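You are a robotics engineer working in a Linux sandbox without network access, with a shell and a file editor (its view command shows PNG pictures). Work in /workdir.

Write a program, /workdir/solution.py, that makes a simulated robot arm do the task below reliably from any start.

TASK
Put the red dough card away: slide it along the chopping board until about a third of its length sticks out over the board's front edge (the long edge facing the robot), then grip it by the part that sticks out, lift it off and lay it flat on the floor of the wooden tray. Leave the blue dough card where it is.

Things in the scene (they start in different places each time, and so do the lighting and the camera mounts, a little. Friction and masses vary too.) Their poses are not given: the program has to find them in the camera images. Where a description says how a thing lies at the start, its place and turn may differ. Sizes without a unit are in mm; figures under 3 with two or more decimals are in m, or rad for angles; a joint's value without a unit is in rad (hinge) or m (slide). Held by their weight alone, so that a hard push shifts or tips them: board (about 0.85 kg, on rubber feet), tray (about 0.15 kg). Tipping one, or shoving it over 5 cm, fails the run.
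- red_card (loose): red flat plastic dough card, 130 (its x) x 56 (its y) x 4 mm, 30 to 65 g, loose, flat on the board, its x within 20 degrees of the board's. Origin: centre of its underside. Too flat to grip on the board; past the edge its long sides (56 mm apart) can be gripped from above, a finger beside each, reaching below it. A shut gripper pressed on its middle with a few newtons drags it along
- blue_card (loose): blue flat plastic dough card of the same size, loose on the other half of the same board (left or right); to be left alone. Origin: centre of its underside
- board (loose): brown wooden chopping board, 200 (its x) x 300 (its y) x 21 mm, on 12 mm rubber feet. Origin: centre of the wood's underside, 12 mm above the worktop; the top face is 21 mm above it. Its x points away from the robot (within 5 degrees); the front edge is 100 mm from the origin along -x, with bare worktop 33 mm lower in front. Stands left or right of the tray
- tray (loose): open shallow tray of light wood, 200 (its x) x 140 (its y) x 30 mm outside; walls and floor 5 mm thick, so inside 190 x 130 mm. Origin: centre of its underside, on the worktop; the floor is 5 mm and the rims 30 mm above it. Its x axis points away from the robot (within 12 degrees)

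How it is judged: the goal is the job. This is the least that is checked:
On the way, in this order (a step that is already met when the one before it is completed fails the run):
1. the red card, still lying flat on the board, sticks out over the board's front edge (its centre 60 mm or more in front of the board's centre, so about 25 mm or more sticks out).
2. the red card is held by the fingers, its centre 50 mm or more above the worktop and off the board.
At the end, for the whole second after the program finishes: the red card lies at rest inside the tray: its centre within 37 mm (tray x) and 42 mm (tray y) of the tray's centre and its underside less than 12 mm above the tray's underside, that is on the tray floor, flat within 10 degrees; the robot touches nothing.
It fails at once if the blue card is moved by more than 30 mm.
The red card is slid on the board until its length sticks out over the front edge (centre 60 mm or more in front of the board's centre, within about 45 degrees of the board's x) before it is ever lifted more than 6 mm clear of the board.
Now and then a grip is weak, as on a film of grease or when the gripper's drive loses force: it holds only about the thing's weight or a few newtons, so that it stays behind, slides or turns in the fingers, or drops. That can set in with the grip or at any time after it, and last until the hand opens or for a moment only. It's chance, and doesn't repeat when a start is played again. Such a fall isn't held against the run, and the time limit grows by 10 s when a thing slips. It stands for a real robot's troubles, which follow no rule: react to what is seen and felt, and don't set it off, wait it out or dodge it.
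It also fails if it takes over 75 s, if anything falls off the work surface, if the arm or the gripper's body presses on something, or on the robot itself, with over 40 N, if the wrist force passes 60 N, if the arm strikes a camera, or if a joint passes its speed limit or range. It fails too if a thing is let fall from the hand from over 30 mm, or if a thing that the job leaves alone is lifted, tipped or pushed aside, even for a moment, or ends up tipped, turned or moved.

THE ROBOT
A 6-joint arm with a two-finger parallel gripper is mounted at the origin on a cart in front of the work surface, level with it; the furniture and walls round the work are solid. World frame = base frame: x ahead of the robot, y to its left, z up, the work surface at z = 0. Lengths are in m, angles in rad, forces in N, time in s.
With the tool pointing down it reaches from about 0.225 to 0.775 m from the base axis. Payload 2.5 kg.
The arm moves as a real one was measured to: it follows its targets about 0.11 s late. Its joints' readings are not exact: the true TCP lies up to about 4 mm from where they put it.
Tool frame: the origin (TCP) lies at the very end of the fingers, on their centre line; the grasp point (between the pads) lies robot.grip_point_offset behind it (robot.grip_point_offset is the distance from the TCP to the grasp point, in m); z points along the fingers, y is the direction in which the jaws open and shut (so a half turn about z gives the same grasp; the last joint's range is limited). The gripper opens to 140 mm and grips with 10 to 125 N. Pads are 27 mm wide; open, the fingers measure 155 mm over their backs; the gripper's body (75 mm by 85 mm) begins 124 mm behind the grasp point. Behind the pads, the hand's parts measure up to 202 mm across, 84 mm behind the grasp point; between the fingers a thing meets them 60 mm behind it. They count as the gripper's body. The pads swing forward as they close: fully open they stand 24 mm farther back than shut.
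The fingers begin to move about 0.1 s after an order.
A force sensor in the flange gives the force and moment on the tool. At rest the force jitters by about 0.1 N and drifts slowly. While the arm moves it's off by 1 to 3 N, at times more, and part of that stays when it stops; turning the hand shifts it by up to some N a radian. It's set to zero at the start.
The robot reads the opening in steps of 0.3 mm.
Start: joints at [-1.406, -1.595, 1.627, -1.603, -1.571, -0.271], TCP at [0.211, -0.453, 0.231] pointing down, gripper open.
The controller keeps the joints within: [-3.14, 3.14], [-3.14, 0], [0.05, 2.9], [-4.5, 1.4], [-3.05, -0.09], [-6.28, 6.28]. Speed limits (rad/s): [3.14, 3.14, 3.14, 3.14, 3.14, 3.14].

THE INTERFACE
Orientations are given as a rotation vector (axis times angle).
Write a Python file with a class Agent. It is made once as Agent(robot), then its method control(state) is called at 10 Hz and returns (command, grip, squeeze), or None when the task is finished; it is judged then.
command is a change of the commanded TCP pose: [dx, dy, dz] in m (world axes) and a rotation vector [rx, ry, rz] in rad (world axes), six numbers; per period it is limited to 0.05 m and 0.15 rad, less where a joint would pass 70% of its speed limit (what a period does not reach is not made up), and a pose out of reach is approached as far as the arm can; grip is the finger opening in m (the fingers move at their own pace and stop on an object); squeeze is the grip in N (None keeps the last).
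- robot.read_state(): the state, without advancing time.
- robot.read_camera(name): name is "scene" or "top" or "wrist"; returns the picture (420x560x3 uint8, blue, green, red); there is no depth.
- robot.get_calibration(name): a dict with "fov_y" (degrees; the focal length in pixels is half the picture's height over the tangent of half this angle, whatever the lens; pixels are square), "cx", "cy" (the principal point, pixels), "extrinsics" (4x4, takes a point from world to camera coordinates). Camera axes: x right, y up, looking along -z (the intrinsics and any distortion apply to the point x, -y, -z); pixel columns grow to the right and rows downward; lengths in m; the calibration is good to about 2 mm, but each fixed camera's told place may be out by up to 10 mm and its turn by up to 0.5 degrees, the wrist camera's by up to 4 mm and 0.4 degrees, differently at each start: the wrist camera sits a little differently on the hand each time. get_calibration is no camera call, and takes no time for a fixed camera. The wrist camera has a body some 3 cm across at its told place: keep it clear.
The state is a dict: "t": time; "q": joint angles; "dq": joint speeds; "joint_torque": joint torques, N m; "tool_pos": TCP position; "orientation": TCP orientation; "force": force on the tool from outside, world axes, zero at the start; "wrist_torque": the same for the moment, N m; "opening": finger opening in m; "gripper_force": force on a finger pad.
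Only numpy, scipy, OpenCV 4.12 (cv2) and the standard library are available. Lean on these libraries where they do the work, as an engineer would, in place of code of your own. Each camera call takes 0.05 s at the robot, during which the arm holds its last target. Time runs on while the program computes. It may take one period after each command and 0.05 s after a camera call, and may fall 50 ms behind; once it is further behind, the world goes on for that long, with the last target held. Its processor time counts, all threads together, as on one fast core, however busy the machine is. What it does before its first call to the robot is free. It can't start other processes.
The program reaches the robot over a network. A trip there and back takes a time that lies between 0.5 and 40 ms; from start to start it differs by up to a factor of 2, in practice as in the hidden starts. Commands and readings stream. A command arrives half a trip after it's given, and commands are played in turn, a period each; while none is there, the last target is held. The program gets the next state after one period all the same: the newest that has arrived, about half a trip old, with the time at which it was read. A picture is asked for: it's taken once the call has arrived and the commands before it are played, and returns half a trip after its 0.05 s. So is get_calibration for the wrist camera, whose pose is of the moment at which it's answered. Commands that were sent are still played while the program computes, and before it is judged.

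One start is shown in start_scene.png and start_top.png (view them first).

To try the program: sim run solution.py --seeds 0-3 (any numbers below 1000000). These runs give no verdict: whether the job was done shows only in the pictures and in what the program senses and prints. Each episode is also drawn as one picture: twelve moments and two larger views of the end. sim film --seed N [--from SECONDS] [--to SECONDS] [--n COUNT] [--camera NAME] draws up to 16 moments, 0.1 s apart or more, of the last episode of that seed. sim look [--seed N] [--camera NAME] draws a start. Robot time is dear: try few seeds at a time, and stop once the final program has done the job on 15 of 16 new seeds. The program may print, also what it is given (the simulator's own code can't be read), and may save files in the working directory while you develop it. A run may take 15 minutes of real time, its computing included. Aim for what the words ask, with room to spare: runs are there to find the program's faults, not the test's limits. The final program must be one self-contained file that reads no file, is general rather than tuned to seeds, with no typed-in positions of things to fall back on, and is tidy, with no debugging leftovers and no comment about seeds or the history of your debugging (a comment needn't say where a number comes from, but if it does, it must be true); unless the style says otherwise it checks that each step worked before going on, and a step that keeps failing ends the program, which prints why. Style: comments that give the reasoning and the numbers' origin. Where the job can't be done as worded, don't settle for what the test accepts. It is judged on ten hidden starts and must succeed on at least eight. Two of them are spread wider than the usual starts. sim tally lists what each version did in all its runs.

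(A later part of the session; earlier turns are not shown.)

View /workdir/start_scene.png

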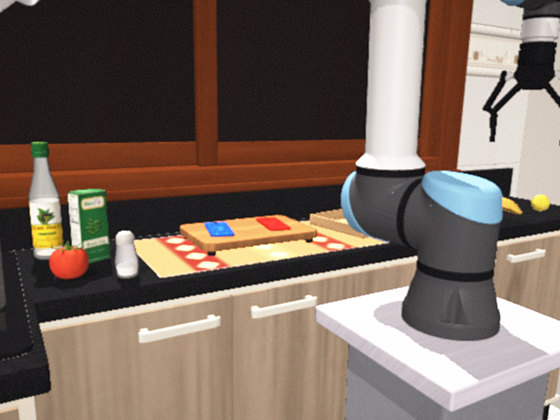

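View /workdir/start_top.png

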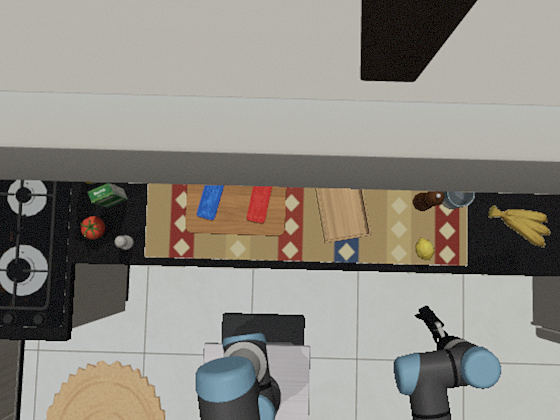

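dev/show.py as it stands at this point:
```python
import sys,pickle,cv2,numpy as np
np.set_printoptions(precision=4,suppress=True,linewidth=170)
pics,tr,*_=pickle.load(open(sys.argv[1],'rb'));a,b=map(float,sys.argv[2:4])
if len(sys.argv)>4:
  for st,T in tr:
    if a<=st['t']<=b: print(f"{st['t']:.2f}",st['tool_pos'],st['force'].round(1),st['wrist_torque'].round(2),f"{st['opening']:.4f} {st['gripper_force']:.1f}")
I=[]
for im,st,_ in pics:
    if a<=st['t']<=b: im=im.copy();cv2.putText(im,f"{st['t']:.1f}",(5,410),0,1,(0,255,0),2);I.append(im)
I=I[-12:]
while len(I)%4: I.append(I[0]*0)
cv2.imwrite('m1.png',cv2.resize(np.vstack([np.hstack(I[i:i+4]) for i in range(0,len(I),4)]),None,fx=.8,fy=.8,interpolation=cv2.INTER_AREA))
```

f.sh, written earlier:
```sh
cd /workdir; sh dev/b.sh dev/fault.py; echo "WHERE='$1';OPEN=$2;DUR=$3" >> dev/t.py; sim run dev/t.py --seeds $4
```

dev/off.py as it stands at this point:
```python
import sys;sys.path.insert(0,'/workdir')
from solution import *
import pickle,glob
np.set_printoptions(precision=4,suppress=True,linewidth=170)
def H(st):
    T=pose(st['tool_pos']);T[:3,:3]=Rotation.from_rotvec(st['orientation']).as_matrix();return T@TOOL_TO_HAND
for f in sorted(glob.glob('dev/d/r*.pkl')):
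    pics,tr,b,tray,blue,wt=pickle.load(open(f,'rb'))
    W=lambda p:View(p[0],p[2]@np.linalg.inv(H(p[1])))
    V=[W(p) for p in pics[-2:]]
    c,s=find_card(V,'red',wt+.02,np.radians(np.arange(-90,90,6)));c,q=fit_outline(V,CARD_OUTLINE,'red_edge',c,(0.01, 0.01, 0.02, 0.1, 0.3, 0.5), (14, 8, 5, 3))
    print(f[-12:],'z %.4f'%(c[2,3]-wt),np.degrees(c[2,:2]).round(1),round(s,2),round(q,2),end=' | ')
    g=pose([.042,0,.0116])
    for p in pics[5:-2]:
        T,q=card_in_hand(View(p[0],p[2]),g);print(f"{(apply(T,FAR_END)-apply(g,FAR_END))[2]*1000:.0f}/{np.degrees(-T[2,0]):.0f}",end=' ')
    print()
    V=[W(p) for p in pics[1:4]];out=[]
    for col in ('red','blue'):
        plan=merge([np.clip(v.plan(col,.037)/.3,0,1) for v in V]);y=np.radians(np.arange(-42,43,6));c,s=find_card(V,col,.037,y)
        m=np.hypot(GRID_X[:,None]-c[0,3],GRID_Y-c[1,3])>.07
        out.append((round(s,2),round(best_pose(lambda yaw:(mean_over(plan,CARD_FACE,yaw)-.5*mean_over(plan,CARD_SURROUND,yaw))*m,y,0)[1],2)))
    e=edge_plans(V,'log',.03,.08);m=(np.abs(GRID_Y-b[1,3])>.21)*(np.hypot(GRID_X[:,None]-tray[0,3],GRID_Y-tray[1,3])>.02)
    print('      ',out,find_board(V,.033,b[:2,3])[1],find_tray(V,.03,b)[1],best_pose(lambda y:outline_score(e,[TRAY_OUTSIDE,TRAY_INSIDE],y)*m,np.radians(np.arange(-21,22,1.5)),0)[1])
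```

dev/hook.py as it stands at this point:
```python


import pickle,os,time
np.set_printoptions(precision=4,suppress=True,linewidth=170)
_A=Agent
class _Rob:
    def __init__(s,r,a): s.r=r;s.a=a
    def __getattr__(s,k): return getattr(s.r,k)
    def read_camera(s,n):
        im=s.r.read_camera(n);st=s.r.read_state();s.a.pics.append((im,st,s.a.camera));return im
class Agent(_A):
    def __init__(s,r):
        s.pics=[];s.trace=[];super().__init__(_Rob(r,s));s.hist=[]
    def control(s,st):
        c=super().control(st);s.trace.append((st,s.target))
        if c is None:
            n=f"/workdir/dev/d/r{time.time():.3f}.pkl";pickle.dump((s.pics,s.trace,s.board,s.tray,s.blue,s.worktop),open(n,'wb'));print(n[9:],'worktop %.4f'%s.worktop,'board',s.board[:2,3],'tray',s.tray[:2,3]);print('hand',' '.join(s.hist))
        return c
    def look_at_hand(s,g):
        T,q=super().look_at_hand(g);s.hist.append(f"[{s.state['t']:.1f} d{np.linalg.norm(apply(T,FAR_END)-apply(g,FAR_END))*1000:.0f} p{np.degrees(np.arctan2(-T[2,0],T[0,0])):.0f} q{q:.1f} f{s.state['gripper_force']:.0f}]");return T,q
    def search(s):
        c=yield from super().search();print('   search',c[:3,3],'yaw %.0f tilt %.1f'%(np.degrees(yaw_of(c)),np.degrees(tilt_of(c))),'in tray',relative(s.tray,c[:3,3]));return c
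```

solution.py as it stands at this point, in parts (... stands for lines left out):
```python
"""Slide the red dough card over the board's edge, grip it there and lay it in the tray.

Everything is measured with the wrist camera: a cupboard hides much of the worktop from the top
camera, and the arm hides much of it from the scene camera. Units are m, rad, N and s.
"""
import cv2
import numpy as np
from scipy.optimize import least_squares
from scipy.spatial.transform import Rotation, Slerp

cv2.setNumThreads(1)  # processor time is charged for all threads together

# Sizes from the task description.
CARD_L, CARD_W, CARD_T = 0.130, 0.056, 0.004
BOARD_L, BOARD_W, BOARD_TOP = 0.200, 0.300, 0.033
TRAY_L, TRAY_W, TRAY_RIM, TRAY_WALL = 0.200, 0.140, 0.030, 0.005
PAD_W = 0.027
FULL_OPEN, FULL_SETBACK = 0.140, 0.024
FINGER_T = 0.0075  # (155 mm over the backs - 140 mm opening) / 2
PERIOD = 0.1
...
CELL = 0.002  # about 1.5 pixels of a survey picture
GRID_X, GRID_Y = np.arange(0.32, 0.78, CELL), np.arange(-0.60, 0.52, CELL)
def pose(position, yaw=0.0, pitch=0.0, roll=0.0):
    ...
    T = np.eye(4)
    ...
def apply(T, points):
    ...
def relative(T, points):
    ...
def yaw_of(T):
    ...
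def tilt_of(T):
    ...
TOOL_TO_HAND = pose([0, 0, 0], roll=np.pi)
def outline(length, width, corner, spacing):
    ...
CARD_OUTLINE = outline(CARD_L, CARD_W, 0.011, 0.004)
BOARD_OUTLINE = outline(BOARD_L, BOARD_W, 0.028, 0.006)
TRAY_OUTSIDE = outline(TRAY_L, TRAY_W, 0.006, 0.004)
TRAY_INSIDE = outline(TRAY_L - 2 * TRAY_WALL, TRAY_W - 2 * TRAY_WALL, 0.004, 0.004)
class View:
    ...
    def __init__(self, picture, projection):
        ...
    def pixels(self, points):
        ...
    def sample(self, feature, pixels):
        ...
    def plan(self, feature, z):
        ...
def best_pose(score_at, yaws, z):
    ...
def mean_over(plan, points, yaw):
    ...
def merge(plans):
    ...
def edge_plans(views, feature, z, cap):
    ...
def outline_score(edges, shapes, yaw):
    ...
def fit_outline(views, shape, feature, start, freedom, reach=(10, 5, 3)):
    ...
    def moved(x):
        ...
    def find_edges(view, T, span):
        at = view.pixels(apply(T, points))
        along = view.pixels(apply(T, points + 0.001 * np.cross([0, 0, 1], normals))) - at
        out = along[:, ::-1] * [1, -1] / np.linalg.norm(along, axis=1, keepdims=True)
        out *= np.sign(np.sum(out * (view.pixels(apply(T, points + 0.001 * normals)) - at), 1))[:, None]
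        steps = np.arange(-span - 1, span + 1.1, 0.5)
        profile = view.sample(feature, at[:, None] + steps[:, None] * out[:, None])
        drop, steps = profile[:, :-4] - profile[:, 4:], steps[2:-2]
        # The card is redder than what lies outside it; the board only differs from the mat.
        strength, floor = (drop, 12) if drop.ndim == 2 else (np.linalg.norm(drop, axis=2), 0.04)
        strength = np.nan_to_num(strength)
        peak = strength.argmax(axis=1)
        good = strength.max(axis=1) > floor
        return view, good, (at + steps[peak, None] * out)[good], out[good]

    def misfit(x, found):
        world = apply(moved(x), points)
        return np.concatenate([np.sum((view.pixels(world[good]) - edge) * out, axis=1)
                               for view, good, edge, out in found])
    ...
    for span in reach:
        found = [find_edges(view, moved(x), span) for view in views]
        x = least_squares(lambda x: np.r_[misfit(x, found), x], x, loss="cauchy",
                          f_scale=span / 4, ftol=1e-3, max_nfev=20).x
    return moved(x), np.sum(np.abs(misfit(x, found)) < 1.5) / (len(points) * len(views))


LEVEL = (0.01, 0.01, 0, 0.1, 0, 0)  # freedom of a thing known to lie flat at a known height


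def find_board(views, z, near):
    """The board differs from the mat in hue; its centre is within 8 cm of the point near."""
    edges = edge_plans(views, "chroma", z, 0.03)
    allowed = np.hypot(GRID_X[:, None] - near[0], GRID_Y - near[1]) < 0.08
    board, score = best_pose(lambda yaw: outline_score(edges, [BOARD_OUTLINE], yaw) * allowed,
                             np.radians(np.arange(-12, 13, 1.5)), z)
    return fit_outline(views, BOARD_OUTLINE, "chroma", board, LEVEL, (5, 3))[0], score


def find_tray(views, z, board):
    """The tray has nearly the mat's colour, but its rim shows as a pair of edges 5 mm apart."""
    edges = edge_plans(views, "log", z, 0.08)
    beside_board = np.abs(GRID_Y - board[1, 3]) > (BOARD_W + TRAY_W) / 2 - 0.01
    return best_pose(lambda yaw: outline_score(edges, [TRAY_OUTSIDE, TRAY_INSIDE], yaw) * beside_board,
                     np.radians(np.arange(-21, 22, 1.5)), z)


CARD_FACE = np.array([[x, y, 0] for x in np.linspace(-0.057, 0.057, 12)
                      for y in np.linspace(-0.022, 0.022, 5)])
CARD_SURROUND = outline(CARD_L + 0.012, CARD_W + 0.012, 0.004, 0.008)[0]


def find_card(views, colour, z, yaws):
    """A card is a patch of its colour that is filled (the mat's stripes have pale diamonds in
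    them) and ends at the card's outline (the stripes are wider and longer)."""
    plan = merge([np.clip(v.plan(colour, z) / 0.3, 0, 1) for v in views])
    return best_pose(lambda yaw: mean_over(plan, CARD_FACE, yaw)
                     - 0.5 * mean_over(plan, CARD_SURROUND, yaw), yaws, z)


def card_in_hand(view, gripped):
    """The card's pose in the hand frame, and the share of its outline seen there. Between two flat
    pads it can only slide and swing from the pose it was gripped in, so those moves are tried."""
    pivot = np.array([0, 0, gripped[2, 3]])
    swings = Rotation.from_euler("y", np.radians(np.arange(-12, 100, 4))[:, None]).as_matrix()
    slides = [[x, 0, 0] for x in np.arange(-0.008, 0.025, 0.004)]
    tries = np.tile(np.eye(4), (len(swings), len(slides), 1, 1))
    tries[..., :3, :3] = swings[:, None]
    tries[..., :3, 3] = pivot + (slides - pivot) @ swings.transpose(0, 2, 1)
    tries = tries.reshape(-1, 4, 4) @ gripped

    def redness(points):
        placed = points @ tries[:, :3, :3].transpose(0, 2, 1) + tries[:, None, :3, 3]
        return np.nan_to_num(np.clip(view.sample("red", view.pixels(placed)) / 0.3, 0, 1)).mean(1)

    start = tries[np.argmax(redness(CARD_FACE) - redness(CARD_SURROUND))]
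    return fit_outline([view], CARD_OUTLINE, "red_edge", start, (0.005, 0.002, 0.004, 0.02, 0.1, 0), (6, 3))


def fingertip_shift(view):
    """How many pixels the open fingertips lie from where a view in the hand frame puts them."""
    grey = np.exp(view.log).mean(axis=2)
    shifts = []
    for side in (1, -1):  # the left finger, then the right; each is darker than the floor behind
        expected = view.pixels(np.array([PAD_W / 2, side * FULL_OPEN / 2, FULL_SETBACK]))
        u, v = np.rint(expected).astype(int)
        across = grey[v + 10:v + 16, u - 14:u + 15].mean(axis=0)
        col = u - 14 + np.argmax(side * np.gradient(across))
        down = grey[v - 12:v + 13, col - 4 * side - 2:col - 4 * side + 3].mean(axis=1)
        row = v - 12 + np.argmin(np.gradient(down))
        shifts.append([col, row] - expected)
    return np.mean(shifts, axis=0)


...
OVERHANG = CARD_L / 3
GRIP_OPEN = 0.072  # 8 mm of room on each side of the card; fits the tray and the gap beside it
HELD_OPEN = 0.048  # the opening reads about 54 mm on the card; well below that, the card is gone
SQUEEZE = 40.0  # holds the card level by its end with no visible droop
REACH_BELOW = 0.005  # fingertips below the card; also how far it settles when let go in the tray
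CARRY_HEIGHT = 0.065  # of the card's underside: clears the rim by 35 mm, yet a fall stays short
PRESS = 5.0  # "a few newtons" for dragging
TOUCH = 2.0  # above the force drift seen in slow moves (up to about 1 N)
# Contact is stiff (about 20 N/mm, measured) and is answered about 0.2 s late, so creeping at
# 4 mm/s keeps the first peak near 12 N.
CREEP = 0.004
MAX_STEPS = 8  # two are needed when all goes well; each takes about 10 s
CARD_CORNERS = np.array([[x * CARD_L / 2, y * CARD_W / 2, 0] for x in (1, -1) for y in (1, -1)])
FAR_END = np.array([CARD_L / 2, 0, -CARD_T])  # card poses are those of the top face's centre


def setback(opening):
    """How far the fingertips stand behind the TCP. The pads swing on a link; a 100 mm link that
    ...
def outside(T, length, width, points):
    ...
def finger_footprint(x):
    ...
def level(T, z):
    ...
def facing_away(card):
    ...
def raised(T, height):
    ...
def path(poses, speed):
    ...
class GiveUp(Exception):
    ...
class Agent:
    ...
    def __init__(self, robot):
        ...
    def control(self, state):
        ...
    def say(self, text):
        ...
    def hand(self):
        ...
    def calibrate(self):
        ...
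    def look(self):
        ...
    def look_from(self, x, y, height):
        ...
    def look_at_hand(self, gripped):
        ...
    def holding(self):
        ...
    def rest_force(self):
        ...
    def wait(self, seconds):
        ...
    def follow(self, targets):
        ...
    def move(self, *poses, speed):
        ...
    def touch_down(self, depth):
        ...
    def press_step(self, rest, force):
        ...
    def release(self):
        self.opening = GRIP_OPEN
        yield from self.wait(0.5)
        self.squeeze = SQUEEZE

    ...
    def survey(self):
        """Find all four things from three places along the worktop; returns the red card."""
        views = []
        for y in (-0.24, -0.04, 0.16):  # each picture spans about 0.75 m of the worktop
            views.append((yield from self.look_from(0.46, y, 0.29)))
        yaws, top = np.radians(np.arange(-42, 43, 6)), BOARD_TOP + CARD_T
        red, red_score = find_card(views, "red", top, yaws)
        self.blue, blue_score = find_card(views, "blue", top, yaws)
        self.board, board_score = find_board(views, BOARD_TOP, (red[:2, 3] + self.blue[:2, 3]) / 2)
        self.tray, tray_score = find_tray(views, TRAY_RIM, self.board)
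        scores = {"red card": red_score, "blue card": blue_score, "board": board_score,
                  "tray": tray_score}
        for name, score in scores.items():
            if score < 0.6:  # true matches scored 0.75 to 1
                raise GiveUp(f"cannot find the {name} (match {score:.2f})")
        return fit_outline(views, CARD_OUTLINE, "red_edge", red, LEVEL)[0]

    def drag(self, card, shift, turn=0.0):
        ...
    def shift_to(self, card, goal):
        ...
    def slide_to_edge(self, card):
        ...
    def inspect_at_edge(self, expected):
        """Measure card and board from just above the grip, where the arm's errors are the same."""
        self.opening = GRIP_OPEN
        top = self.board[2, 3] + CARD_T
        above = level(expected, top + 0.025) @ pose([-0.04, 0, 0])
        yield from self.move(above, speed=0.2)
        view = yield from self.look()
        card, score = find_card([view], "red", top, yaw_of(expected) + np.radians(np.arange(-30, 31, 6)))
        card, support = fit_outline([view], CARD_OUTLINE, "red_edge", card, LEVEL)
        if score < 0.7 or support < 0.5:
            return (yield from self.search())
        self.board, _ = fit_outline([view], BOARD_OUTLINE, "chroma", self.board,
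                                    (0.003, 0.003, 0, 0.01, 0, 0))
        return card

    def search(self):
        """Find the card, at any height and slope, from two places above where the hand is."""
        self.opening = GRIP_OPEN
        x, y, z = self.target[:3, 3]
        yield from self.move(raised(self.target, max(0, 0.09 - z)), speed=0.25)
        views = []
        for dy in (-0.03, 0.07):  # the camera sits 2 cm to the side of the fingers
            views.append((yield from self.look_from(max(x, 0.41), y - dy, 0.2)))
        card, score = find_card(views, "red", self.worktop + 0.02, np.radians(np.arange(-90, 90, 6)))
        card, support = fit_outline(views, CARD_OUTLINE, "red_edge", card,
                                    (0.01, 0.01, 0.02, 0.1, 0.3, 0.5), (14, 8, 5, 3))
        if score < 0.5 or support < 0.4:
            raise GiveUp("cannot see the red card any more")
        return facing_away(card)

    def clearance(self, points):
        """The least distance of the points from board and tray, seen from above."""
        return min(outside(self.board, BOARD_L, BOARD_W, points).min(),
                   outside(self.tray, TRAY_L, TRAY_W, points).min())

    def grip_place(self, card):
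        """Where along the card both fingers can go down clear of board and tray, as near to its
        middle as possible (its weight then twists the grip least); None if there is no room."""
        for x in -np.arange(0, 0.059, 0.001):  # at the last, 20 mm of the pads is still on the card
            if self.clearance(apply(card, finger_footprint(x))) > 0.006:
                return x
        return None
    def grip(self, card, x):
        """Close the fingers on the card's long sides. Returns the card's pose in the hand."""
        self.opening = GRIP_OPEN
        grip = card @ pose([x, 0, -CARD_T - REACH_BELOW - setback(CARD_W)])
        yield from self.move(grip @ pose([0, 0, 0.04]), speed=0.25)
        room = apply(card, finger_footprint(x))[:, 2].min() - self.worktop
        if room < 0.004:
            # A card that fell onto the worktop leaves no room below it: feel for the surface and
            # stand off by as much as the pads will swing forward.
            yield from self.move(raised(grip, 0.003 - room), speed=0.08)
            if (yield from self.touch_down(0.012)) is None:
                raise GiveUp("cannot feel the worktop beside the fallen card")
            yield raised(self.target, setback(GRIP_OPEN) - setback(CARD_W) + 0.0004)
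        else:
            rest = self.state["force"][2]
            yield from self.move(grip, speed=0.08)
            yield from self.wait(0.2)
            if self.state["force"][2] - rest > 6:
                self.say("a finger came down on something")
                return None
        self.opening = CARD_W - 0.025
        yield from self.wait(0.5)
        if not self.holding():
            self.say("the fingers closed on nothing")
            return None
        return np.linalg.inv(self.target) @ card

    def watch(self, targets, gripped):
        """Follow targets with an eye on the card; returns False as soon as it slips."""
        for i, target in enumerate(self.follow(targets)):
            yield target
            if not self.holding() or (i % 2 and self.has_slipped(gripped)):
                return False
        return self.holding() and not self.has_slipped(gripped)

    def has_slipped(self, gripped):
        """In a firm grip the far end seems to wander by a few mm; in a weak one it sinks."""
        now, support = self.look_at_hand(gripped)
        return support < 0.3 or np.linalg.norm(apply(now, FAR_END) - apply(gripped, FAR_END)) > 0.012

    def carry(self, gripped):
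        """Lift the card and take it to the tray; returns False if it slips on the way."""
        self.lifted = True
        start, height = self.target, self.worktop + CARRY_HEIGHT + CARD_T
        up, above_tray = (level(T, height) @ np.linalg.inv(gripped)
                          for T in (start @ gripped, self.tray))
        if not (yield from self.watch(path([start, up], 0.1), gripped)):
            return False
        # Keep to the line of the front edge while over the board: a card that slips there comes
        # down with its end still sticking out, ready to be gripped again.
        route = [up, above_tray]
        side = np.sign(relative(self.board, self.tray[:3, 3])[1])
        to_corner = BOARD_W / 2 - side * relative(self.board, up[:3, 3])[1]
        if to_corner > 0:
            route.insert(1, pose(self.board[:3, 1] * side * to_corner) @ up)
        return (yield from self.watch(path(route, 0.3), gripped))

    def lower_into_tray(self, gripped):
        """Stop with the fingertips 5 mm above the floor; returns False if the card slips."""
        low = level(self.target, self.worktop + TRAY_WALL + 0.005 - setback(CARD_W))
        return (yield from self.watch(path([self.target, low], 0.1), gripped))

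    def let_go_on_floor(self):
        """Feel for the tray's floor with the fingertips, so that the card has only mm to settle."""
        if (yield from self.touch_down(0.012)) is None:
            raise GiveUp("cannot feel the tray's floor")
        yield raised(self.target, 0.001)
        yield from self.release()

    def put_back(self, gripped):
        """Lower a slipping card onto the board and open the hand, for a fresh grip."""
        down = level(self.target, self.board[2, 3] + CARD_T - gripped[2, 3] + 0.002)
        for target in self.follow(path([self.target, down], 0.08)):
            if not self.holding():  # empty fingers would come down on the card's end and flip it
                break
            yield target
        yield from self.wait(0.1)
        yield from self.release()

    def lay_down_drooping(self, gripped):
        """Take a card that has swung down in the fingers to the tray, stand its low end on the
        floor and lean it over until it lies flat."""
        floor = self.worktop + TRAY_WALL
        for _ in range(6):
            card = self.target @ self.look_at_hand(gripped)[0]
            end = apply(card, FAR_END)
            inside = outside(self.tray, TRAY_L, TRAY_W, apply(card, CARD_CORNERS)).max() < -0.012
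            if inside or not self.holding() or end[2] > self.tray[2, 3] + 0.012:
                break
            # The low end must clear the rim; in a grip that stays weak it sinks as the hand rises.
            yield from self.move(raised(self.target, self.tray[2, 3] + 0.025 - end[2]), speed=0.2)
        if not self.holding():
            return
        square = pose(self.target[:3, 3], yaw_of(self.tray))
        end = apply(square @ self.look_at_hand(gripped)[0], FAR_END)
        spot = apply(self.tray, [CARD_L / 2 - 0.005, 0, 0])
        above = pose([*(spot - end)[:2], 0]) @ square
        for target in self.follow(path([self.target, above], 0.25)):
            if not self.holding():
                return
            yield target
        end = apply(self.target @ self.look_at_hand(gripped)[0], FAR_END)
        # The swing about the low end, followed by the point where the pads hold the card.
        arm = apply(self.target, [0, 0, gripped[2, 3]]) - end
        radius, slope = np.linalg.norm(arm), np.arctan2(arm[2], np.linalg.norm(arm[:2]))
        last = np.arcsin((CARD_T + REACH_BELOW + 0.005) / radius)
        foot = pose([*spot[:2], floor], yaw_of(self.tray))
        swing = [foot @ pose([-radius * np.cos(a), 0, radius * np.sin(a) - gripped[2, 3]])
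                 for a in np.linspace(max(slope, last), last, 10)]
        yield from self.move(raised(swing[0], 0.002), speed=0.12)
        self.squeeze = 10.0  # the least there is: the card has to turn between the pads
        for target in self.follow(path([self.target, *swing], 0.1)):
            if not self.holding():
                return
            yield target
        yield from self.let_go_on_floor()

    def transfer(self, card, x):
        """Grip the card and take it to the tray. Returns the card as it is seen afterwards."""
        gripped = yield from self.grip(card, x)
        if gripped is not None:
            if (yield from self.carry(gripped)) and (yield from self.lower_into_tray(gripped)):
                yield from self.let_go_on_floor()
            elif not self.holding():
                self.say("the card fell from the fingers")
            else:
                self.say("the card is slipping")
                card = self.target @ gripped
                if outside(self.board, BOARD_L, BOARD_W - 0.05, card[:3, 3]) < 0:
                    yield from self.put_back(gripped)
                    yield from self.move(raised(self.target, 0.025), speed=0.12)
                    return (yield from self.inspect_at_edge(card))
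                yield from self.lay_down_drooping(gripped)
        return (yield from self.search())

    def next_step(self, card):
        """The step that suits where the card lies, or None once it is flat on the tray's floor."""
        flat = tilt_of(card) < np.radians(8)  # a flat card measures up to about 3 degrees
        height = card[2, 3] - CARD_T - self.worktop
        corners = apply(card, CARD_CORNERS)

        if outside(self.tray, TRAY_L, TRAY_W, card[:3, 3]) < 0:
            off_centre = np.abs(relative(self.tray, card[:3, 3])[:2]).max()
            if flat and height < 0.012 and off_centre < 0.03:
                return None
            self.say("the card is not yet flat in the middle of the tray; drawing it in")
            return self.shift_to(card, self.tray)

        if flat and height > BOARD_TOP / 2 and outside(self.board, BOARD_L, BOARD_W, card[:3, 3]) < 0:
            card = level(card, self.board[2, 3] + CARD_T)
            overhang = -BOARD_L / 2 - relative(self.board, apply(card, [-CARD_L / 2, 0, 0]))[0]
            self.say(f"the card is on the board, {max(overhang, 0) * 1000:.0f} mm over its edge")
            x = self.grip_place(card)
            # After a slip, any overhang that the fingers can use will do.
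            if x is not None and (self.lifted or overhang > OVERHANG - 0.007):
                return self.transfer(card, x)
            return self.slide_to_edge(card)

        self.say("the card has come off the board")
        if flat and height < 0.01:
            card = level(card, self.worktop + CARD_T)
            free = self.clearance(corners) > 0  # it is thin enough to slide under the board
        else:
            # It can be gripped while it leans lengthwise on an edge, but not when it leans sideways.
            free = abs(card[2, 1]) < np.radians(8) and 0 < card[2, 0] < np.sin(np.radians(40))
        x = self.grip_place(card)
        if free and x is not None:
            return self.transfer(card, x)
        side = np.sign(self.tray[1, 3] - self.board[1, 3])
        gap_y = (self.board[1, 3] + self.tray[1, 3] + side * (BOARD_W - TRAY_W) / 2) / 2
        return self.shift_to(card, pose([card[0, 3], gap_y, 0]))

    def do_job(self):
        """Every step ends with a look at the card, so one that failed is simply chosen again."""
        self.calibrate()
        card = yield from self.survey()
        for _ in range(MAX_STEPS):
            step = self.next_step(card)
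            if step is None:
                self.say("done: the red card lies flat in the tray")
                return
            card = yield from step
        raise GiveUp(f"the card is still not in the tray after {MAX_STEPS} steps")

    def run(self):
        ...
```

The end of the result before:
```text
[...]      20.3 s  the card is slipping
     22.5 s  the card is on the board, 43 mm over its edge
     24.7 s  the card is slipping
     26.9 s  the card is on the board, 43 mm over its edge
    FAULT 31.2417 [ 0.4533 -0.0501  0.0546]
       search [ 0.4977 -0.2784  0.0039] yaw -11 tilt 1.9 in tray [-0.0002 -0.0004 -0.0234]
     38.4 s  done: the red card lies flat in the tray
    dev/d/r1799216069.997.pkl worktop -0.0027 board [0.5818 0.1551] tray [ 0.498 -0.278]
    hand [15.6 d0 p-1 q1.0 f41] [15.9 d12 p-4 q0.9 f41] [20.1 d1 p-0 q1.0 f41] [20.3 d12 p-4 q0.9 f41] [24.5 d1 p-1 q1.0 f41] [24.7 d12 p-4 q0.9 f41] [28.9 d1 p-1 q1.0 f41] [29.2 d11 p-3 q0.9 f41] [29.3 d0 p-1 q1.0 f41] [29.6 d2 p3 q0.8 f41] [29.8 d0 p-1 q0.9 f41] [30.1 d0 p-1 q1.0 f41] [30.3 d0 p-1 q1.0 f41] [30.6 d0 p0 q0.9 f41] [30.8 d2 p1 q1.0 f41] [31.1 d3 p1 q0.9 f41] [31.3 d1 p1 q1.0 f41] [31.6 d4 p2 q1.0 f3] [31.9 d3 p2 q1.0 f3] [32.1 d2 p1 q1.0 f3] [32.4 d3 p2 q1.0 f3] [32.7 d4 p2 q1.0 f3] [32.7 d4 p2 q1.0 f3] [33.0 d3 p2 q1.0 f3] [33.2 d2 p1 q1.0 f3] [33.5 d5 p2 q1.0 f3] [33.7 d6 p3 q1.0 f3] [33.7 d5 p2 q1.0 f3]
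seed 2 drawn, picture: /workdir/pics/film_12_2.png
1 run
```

```bash
cd /workdir; cat > dev/ed.py <<'E'
s=open('/workdir/solution.py').read()
def rep(a,b):
    global s
    assert s.count(a)==1,(s.count(a),a)
    s=s.replace(a,b)
def between(a,b,new):
    global s
    i=s.index(a);j=s.index(b,i);s=s[:i]+new+s[j:]
def save(): open('/workdir/solution.py','w').write(s)
E
cd dev; python3 - <<'E'
from ed import *
rep('''        strength = np.nan_to_num(strength)
        peak = strength.argmax(axis=1)
        good = strength.max(axis=1) > floor
''','''        strength = np.nan_to_num(strength)
        # Take the nearest clear edge, not the strongest: a red stripe of the mat just behind the
        # card has a stronger edge than the card has against the stripe.
        clear = np.maximum(floor, 0.3 * strength.max(axis=1, keepdims=True))
        peaks = (strength == maximum_filter1d(strength, 5)) & (strength > clear)
        peaks[:, [0, -1]] = False
        peak = np.where(peaks, np.abs(steps), np.inf).argmin(axis=1)
        good = peaks.any(axis=1)
''')
rep("from scipy.optimize","from scipy.ndimage import maximum_filter1d\nfrom scipy.optimize")
between("def card_in_hand","def fingertip_shift",'''# The fingers and their shadow spoil the near end of a held card. The far end is counted four
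# times, so that it weighs as much as the two long sides: only it shows a slide along them.
HELD_OUTLINE = tuple(np.repeat(part, np.select([CARD_OUTLINE[1][:, 0] > 0, CARD_OUTLINE[0][:, 0] > -0.035],
                                               [4, 1]), axis=0) for part in CARD_OUTLINE)


def card_in_hand(view, gripped):
    """The card's pose in the hand frame, and the share of its outline seen there."""
    freedom = (0.005, 0.002, 0.002, 0.02, 0.1, 0)
    best = fit_outline([view], HELD_OUTLINE, "red_edge", gripped, freedom, (4, 3))
    if best[1] > 0.8:
        return best

    # It has moved. Between two flat pads it can only slide and swing, so try those moves.
    pivot = np.array([0, 0, gripped[2, 3]])
    swings = Rotation.from_euler("y", np.radians(np.arange(-12, 100, 3))[:, None]).as_matrix()
    slides = [[x, 0, 0] for x in np.arange(-0.009, 0.025, 0.003)]
    tries = np.tile(np.eye(4), (len(swings), len(slides), 1, 1))
    tries[..., :3, :3] = swings[:, None]
    tries[..., :3, 3] = pivot + (slides - pivot) @ swings.transpose(0, 2, 1)
    tries = tries.reshape(-1, 4, 4) @ gripped

    def redness(points):
        placed = points @ tries[:, :3, :3].transpose(0, 2, 1) + tries[:, None, :3, 3]
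        return np.nan_to_num(view.sample("red_edge", view.pixels(placed)))

    points, normals = HELD_OUTLINE
    step = redness(points - 0.002 * normals) - redness(points + 0.002 * normals)
    score = np.clip(step / 40, 0, 1).mean(axis=1) + np.clip(redness(CARD_FACE) / 50, 0, 1).mean(axis=1)
    moved = fit_outline([view], HELD_OUTLINE, "red_edge", tries[score.argmax()], freedom, (4, 3))
    return max(best, moved, key=lambda fit: fit[1])


''')
save()
E
cd ..; python3 - <<'E'
s=open('dev/off.py').read()
s=s[:s.index("    V=[W(p) for p in pics[1:4]]")].replace("for p in pics[5:-2]:","for p in pics[5:-2]:\n        if p[1]['opening']>.06: print('-',end=' ');continue").replace('''/{np.degrees(-T[2,0]):.0f}"''','''/{np.degrees(-T[2,0]):.0f}"+('' if q>.8 else f'({q:.1f})')''')
open('dev/off2.py','w').write(s)
E
python3 dev/off2.py
```

```text
5823.061.pkl z 0.0093 [-0.5  1.9] 1.0 1.0 | 3/-2 3/-2 3/-2 3/-2 3/-3 3/-3 3/-2 5/-4 4/-4 4/-3 -0/-0 -1/-0 -0/-0 -0/-0 -0/-0 -0/-0 -0/-0 -1/0 -1/0 -1/0 
5824.153.pkl z 0.0082 [-0.1  2.4] 1.0 1.0 | 0/1 -0/1 -0/1 -0/1 0/1 -0/1 1/-1 0/-1 -1/1 -1/1 -1/1 -1/0 -1/0 -1/0 -1/0 -1/0 -1/-0 -1/0 
5824.380.pkl z 0.0086 [-1.5 -1.1] 1.0 1.0 | 1/-1 1/-1 1/-1 1/-1 1/-1 -1/1 -0/0 -0/0 -1/0 0/0 0/-0 -0/0 -1/1 -0/-0 -1/0 -0/0 -0/0 -0/0 
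5830.259.pkl z 0.0065 [-0.6  1.5] 1.0 1.0 | -1/0 0/-1 -0/-0 -0/-0 -0/-1 -2/0 -9/2 -9/2 -11/3 -11/3 -14/5 -12/5 
6009.974.pkl z 0.0081 [ 0.  -2.1] 0.98 0.94 | 1/-0 1/-0 1/-0 1/-0 1/-1 -0/0 0/-0 - -25/14(0.3) -35/21(0.1) -70/35(0.0) - - -74/43(0.8) -74/43(0.7) -74/42(0.8) -74/43(0.7) -73/42(0.7) -35/24(0.8) -38/26(0.8) 10/-10(0.8) 
6069.997.pkl z 0.0066 [-0.2  1.9] 1.0 1.0 | 0/-1 0/-1 - 0/-1 1/-2 - 0/-1 0/-1 - 0/-1 0/-1 0/-1 0/-1 0/-1 0/-1 1/-2 3/-3 -1/-1 -1/-0 -0/-1 -3/1 -2/2 -3/2 -3/2 -4/2 -3/2 -3/2 -3/2 -5/2 -5/2 -5/2
```

```bash
cd /workdir; sed -i 's/if best\[1\] > 0.8:/if best[1] > 0.7:/' solution.py; sh dev/f.sh gap 0.05597 99 2; sh dev/f.sh rim 0.062 0.25 3;  sh dev/f.sh edge 0.062 0.25 0
```

```text
seed 2: ran (45.4 s, 0.7 s of it while the program computed)
  peaks (forces smoothed over 0.04 s; joint_speed as a share of its limit): {'wrist_N': 11.04, 'joint_speed': 0.32}
  printed:
      4.3 s  the card is on the board, 0 mm over its edge
     13.7 s  the card is on the board, 43 mm over its edge
    FAULT 17.975 [ 0.4537 -0.0496  0.0546]
     18.3 s  the card is slipping
       search [ 0.5887 -0.062  -0.0291] yaw -0 tilt 76.0 in tray [ 0.0498  0.2289 -0.0564]
     27.7 s  the card has come off the board
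     43.0 s  giving up: cannot see the red card any more
    dev/d/r1799216183.509.pkl worktop -0.0027 board [0.5817 0.1552] tray [ 0.498 -0.278]
    hand [15.6 d0 p-1 q1.0 f41] [15.9 d0 p-1 q1.0 f41] [16.0 d0 p-1 q1.0 f41] [16.3 d0 p-1 q1.0 f41] [16.6 d0 p-1 q1.0 f41] [16.8 d0 p-1 q1.0 f41] [17.1 d0 p-1 q1.0 f41] [17.3 d2 p-3 q1.0 f41] [17.6 d1 p-1 q1.0 f41] [17.8 d1 p-0 q1.0 f41] [18.1 d1 p-1 q1.0 f41] [18.3 d74 p38 q1.0 f1] [18.3 d73 p36 q1.0 f1] [19.0 d156 p85 q0.8 f0] [19.4 d151 p81 q0.5 f0] [19.4 d153 p81 q0.6 f0] [20.5 d0 p-0 q0.0 f0]
seed 2 drawn, picture: /workdir/pics/film_13_2.png
1 run
seed 3: ran (30.35 s, 0.61 s of it while the program computed)
  peaks (forces smoothed over 0.04 s; joint_speed as a share of its limit): {'wrist_N': 9.25, 'joint_speed': 0.32}
  printed:
      4.3 s  the card is on the board, 0 mm over its edge
     14.1 s  the card is on the board, 43 mm over its edge
    FAULT 18.6583 [0.4956 0.1043 0.0547]
     19.2 s  the card fell from the fingers
       search [0.5527 0.1395 0.0069] yaw -4 tilt 2.7 in tray [-0.0073 -0.0317 -0.0205]
     21.1 s  the card is not yet flat in the middle of the tray; drawing it in
       search [0.564  0.1697 0.0064] yaw -8 tilt 2.5 in tray [ 0.0001 -0.0003 -0.0209]
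     28.7 s  done: the red card lies flat in the tray
    dev/d/r1799216227.699.pkl worktop -0.0026 board [ 0.5763 -0.1565] tray [0.564 0.17 ]
    hand [16.0 d3 p-1 q1.0 f41] [16.2 d2 p-1 q1.0 f41] [16.4 d2 p-2 q1.0 f41] [16.7 d2 p-1 q1.0 f41] [16.9 d3 p-2 q1.0 f41] [17.2 d3 p-2 q1.0 f41] [17.4 d2 p-2 q1.0 f41] [17.7 d4 p-3 q1.0 f41] [18.0 d4 p-3 q1.0 f41] [18.2 d3 p-3 q1.0 f41] [18.5 d1 p-1 q1.0 f41] [18.8 d1 p-1 q1.0 f41] [19.0 d10 p-1 q0.6 f0]
seed 3 drawn, picture: /workdir/pics/film_14_3.png
1 run
seed 0: ran (35.17 s, 0.97 s of it while the program computed)
  peaks (forces smoothed over 0.04 s; joint_speed as a share of its limit): {'wrist_N': 13.78, 'joint_speed': 0.32}
  printed:
      4.3 s  the card is on the board, 0 mm over its edge
     13.9 s  the card is on the board, 43 mm over its edge
    FAULT 17.2583 [0.387  0.0131 0.0552]
     17.6 s  the card is slipping
       search [ 0.459  -0.0379  0.0034] yaw -2 tilt 2.1 in tray [-0.0817  0.1696 -0.0243]
     20.2 s  the card has come off the board
       search [ 0.5584 -0.1968  0.0058] yaw 6 tilt 1.5 in tray [ 0.0005  0.0012 -0.0219]
     33.5 s  done: the red card lies flat in the tray
    dev/d/r1799216278.540.pkl worktop -0.0022 board [0.5114 0.1631] tray [ 0.558 -0.198]
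    hand [15.9 d0 p1 q1.0 f41] [16.2 d0 p1 q1.0 f41] [16.3 d1 p1 q1.0 f41] [16.6 d0 p1 q1.0 f41] [16.8 d1 p1 q1.0 f41] [17.1 d1 p1 q1.0 f41] [17.4 d1 p-1 q1.0 f41] [17.6 d87 p42 q0.3 f0] [17.6 d161 p95 q0.4 f0] [18.4 d72 p34 q0.4 f0] [25.2 d1 p-4 q0.9 f40] [25.5 d2 p-5 q0.9 f40] [25.7 d1 p-5 q0.9 f40] [26.0 d1 p-4 q0.9 f40] [26.2 d2 p-1 q0.9 f40] [26.2 d2 p-2 q0.9 f40] [26.6 d2 p-3 q1.0 f40] [26.8 d2 p-6 q0.9 f40] [27.1 d2 p-4 q1.0 f40] [27.3 d2 p-2 q1.0 f40] [27.6 d2 p-2 q1.0 f40] [27.6 d2 p-2 q1.0 f40] [27.9 d2 p-2 q1.0 f40] [28.2 d2 p-2 q1.0 f40] [28.4 d2 p-2 q1.0 f40] [28.7 d2 p-1 q1.0 f40] [28.9 d2 p-2 q1.0 f40]
seed 0 drawn, picture: /workdir/pics/film_15_0.png
1 run
```

```bash
cd /workdir; python3 dev/show.py dev/d/r1799216183.509.pkl 18 46
```

View /workdir/m1.png

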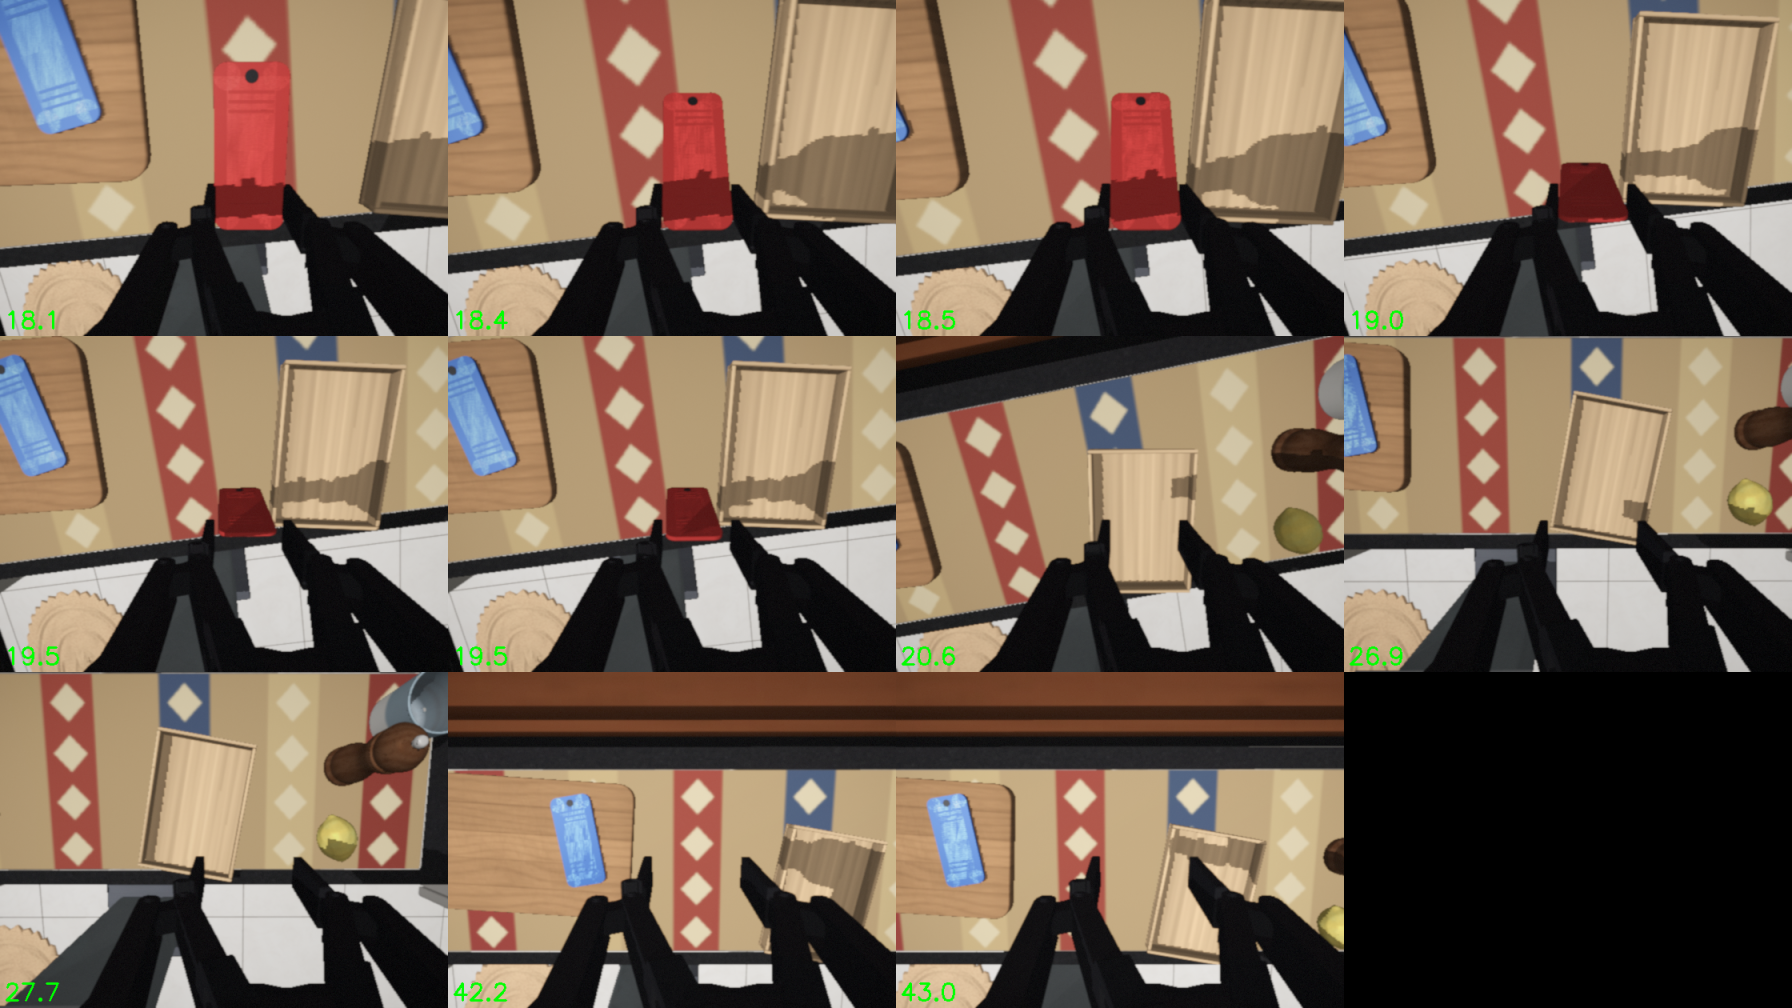

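```bash
cd /workdir/dev; python3 - <<'E'
from ed import *
between("def find_board","CARD_FACE =",'''def within(radius, centre):
    """Mask of the grid cells near a point."""
    return np.hypot(GRID_X[:, None] - centre[0], GRID_Y - centre[1]) < radius


def find_board(views, z, allowed):
    """The board differs from the mat in hue. Returns its pose and a match from 0 to 1."""
    edges = edge_plans(views, "chroma", z, 0.03)
    board, score = best_pose(lambda yaw: allowed * outline_score(edges, [BOARD_OUTLINE], yaw),
                             np.radians(np.arange(-12, 13, 1.5)), z)
    return fit_outline(views, BOARD_OUTLINE, "chroma", board, LEVEL, (5, 3))[0], score


def find_tray(views, z, allowed):
    """The tray has nearly the mat's colour, but its rim shows as a pair of edges 5 mm apart."""
    edges = edge_plans(views, "log", z, 0.08)
    rim = [TRAY_OUTSIDE, TRAY_INSIDE]
    return best_pose(lambda yaw: allowed * outline_score(edges, rim, yaw),
                     np.radians(np.arange(-21, 22, 1.5)), z)


''')
rep('''        self.board, board_score = find_board(views, BOARD_TOP, (red[:2, 3] + self.blue[:2, 3]) / 2)
        self.tray, tray_score = find_tray(views, TRAY_RIM, self.board)
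''','''        between_cards = within(0.08, (red[:2, 3] + self.blue[:2, 3]) / 2)
        self.board, board_score = find_board(views, BOARD_TOP, between_cards)
        beside_board = np.abs(GRID_Y - self.board[1, 3]) > (BOARD_W + TRAY_W) / 2
        self.tray, tray_score = find_tray(views, TRAY_RIM, beside_board)
''')
between("    def search","    def clearance",'''    def search(self):
        """Find the card, at any height and slope, in two pictures from above where the hand is."""
        self.opening = GRIP_OPEN
        x, y, z = self.target[:3, 3]
        yield from self.move(raised(self.target, max(0, 0.09 - z)), speed=0.25)
        for height, back in ((0.2, 0.03), (0.3, 0.07)):  # the second try takes in more worktop
            views = []
            for dy in (0.03, -0.07):  # even about the camera, which is 2 cm left of the fingers
                views.append((yield from self.look_from(max(x - back, 0.36), y + dy, height)))
            card, score = find_card(views, "red", self.worktop + 0.02,
                                    np.radians(np.arange(-90, 90, 6)))
            card, support = fit_outline(views, CARD_OUTLINE, "red_edge", card, ANY_POSE, (14, 8, 5, 3))
            # The mat's stripes score up to about 0.6, and fit no card at a possible height.
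            if score > 0.7 and support > 0.6 and -0.005 < card[2, 3] - self.worktop < 0.06:
                # The tray is light: a falling or dragged card may have shifted it.
                tray, score = find_tray(views, self.tray[2, 3], within(0.05, self.tray[:2, 3]))
                if score > 0.8:
                    self.tray = tray
                return facing_away(card)
        raise GiveUp("cannot see the red card any more")

''')
rep("known height\n","known height\nANY_POSE = (0.01, 0.01, 0.02, 0.1, 0.3, 0.5)\n")
between("    def watch","    def next_step",'''    def watch(self, targets, gripped):
        """Follow targets with an eye on the card; returns False as soon as it slips."""
        for target in self.follow(targets):
            yield target
            if not self.holding():
                return False
            # In a firm grip the far end seems to wander by up to 6 mm; in a weak one it sinks.
            now, support = self.look_at_hand(gripped)
            if support < 0.4 or np.linalg.norm(apply(now, FAR_END) - apply(gripped, FAR_END)) > 0.015:
                return False
        return True

    def tray_side(self):
        """+1 if the tray stands left of the board, -1 if right."""
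        return np.sign(self.tray[1, 3] - self.board[1, 3])

    def gap_at(self, x):
        """A card pose on the worktop halfway between board and tray."""
        y = (self.board[1, 3] + self.tray[1, 3] + self.tray_side() * (BOARD_W - TRAY_W) / 2) / 2
        return pose([x, y, self.worktop + CARD_T])

    def carry(self, gripped):
        """Lift the card and take it down into the tray; returns False if it slips on the way."""
        self.lifted = True

        def aloft(card):
            return level(card, self.worktop + CARRY_HEIGHT + CARD_T) @ np.linalg.inv(gripped)

        card = self.target @ gripped
        route = [aloft(card), aloft(self.tray)]
        to_corner = BOARD_W / 2 - self.tray_side() * relative(self.board, card[:3, 3])[1]
        if to_corner > 0:
            # Keep to the line of the front edge while over the board, so that a card that slips
            # comes down with its end still sticking out; then enter the tray square from its side.
            corner = pose(self.board[:3, 1] * self.tray_side() * to_corner) @ card
            route[1:1] = aloft(corner), aloft(self.gap_at(self.tray[0, 3]))
        low = self.just_above(route[-1], self.worktop + TRAY_WALL)
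        for poses, speed in (([self.target, route[0]], 0.12), (route, 0.35), ([route[-1], low], 0.15)):
            if not (yield from self.watch(path(poses, speed), gripped)):
                return False
        return True

    def just_above(self, hand, surface):
        """The hand pose with the gripping fingertips 5 mm above a surface."""
        return level(hand, surface + 0.005 - setback(CARD_W))

    def let_go_in_tray(self):
        """Feel for the floor with the fingertips, so that the card has only mm to settle."""
        if (yield from self.touch_down(0.012)) is None:
            raise GiveUp("cannot feel the tray's floor")
        yield raised(self.target, 0.001)
        yield from self.release()

    def set_down(self, gripped):
        """Put a slipping card on the nearest level surface and open the hand. Raising it instead
        would let it swing straight down and fall out from higher up."""
        yield from self.wait(0.1)
        now, support = self.look_at_hand(gripped)
        at_pads = apply(now, [-gripped[0, 3], 0, 0])
        if support < 0.5 or at_pads[2] < 0:  # it is already out of the fingers
            return
        card, end = self.target @ gripped, apply(self.target @ now, FAR_END)
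        to_tray = outside(self.tray, TRAY_L, TRAY_W, end)
        if outside(self.board, BOARD_L, BOARD_W - CARD_W, card[:3, 3]) < 0:
            place = level(card, self.board[2, 3] + CARD_T + 0.002) @ np.linalg.inv(gripped)
        elif to_tray < 0 or (to_tray < CARD_W / 2 and end[2] > self.tray[2, 3] - 0.008):
            # Its end is in the tray or on the rim, so it can go the rest of the way.
            place = self.just_above(self.tray @ np.linalg.inv(gripped), self.worktop + TRAY_WALL)
        else:
            place = self.just_above(self.gap_at(card[0, 3]) @ np.linalg.inv(gripped), self.worktop)
        rest = self.state["force"][2]
        for target in self.follow(path([self.target, level(place, self.target[2, 3]), place], 0.08)):
            if not self.holding():  # empty fingers would come down on the card
                return
            if self.state["force"][2] - rest > 4:
                self.squeeze = 10.0  # the grip is firm again: ease it so the card can swing back
            yield target
        yield from self.wait(0.1)
        yield from self.release()

    def transfer(self, card, x):
        """Grip the card and take it to the tray. Returns the card as it is seen afterwards."""
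        gripped = yield from self.grip(card, x)
        if gripped is not None:
            if (yield from self.carry(gripped)):
                yield from self.let_go_in_tray()
            else:
                self.say("the card has slipped")
                yield from self.set_down(gripped)
        card = yield from self.search()
        if self.lies_on_board(card) and self.grip_place(card) is not None:
            return (yield from self.inspect_at_edge(card))
        return card

    def lies_on_board(self, card):
        return (tilt_of(card) < FLAT and card[2, 3] - self.worktop > BOARD_TOP / 2
                and outside(self.board, BOARD_L, BOARD_W, card[:3, 3]) < 0)

''')
rep("flat = tilt_of(card) < np.radians(8)  # a flat card measures up to about 3 degrees","flat = tilt_of(card) < FLAT")
rep("if flat and height > BOARD_TOP / 2 and outside(self.board, BOARD_L, BOARD_W, card[:3, 3]) < 0:","if self.lies_on_board(card):")
rep("abs(card[2, 1]) < np.radians(8)","abs(card[2, 1]) < np.sin(FLAT)")
between("        side = np.sign(self.tray[1, 3] - self.board[1, 3])\n        gap_y","    def do_job","        return self.shift_to(card, self.gap_at(card[0, 3]))\n\n")
rep("MAX_STEPS =","FLAT = np.radians(8)  # a flat card measures up to about 3 degrees, one on the tray's rim over 10\nMAX_STEPS =")
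rep('''        yield from self.wait(0.5)
        self.squeeze = SQUEEZE
''','''        yield from self.wait(0.5)
''')
rep('''        self.opening = GRIP_OPEN
        grip = card''','''        self.opening, self.squeeze = GRIP_OPEN, SQUEEZE
        grip = card''')
save()
E
cd ..; sed -i 's/s.hist.append(f"\[{s.state\[.t.\]:.1f} d/(q<.75 or np.linalg.norm(apply(T,FAR_END)-apply(g,FAR_END))>.005 or s.state["gripper_force"]<30) and &/' dev/hook.py
sh dev/f.sh gap 0.05597 99 2; sh dev/f.sh blue 0.05597 99 3; sh dev/f.sh rim 0.05597 0.35 1
```

```text
seed 2: ran (36.87 s, 0.68 s of it while the program computed)
  peaks (forces smoothed over 0.04 s; joint_speed as a share of its limit): {'wrist_N': 8.93, 'joint_speed': 0.32}
  printed:
      4.3 s  the card is on the board, 0 mm over its edge
     13.7 s  the card is on the board, 43 mm over its edge
    FAULT 17.925 [ 0.4542 -0.021   0.0547]
     18.2 s  the card has slipped
       search [ 0.4971 -0.1017  0.0002] yaw 0 tilt 0.5 in tray [-0.0327  0.1753 -0.0271]
     22.6 s  the card has come off the board
       search [ 0.5016 -0.2803  0.0039] yaw -9 tilt 1.8 in tray [-0.0023 -0.0007 -0.0234]
     35.2 s  done: the red card lies flat in the tray
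    dev/d/r1799216436.342.pkl worktop -0.0027 board [0.5817 0.1552] tray [ 0.504 -0.28 ]
    hand [18.2 d65 p33 q1.0 f1] [18.4 d75 p38 q1.0 f1]
seed 2 drawn, picture: /workdir/pics/film_16_2.png
1 run
seed 3: ran (38.08 s, 0.99 s of it while the program computed)
  peaks (forces smoothed over 0.04 s; joint_speed as a share of its limit): {'wrist_N': 16.12, 'joint_speed': 0.32}
  printed:
      4.3 s  the card is on the board, 0 mm over its edge
     14.2 s  the card is on the board, 43 mm over its edge
    FAULT 17.9333 [ 0.4553 -0.1092  0.0548]
     18.2 s  the card has slipped
       search [0.4935 0.0474 0.0027] yaw 0 tilt 4.2 in tray [-0.0539 -0.1307 -0.0246]
     23.4 s  the card has come off the board
       search [0.5633 0.1707 0.0067] yaw -7 tilt 3.3 in tray [-0.0006 -0.0014 -0.0207]
     36.2 s  done: the red card lies flat in the tray
    dev/d/r1799216487.834.pkl worktop -0.0026 board [ 0.5763 -0.1565] tray [0.564 0.172]
    hand [18.2 d24 p12 q1.0 f1] [18.4 d31 p17 q1.0 f1]
seed 3 drawn, picture: /workdir/pics/film_17_3.png
1 run
seed 1: ran (25.76 s, 0.75 s of it while the program computed)
  peaks (forces smoothed over 0.04 s; joint_speed as a share of its limit): {'wrist_N': 7.27, 'joint_speed': 0.32}
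  printed:
      4.3 s  the card is on the board, 0 mm over its edge
     14.8 s  the card is on the board, 43 mm over its edge
    FAULT 19.45 [0.5482 0.0085 0.0547]
     19.8 s  the card has slipped
       search [0.5917 0.0884 0.0054] yaw -1 tilt 2.9 in tray [-0.0003  0.0003 -0.0219]
     24.0 s  done: the red card lies flat in the tray
    dev/d/r1799216521.240.pkl worktop -0.0027 board [ 0.5808 -0.3286] tray [0.592 0.088]
    hand [19.8 d42 p23 q1.0 f0] [19.9 d64 p34 q1.0 f1]
seed 1 drawn, picture: /workdir/pics/film_18_1.png
1 run
```

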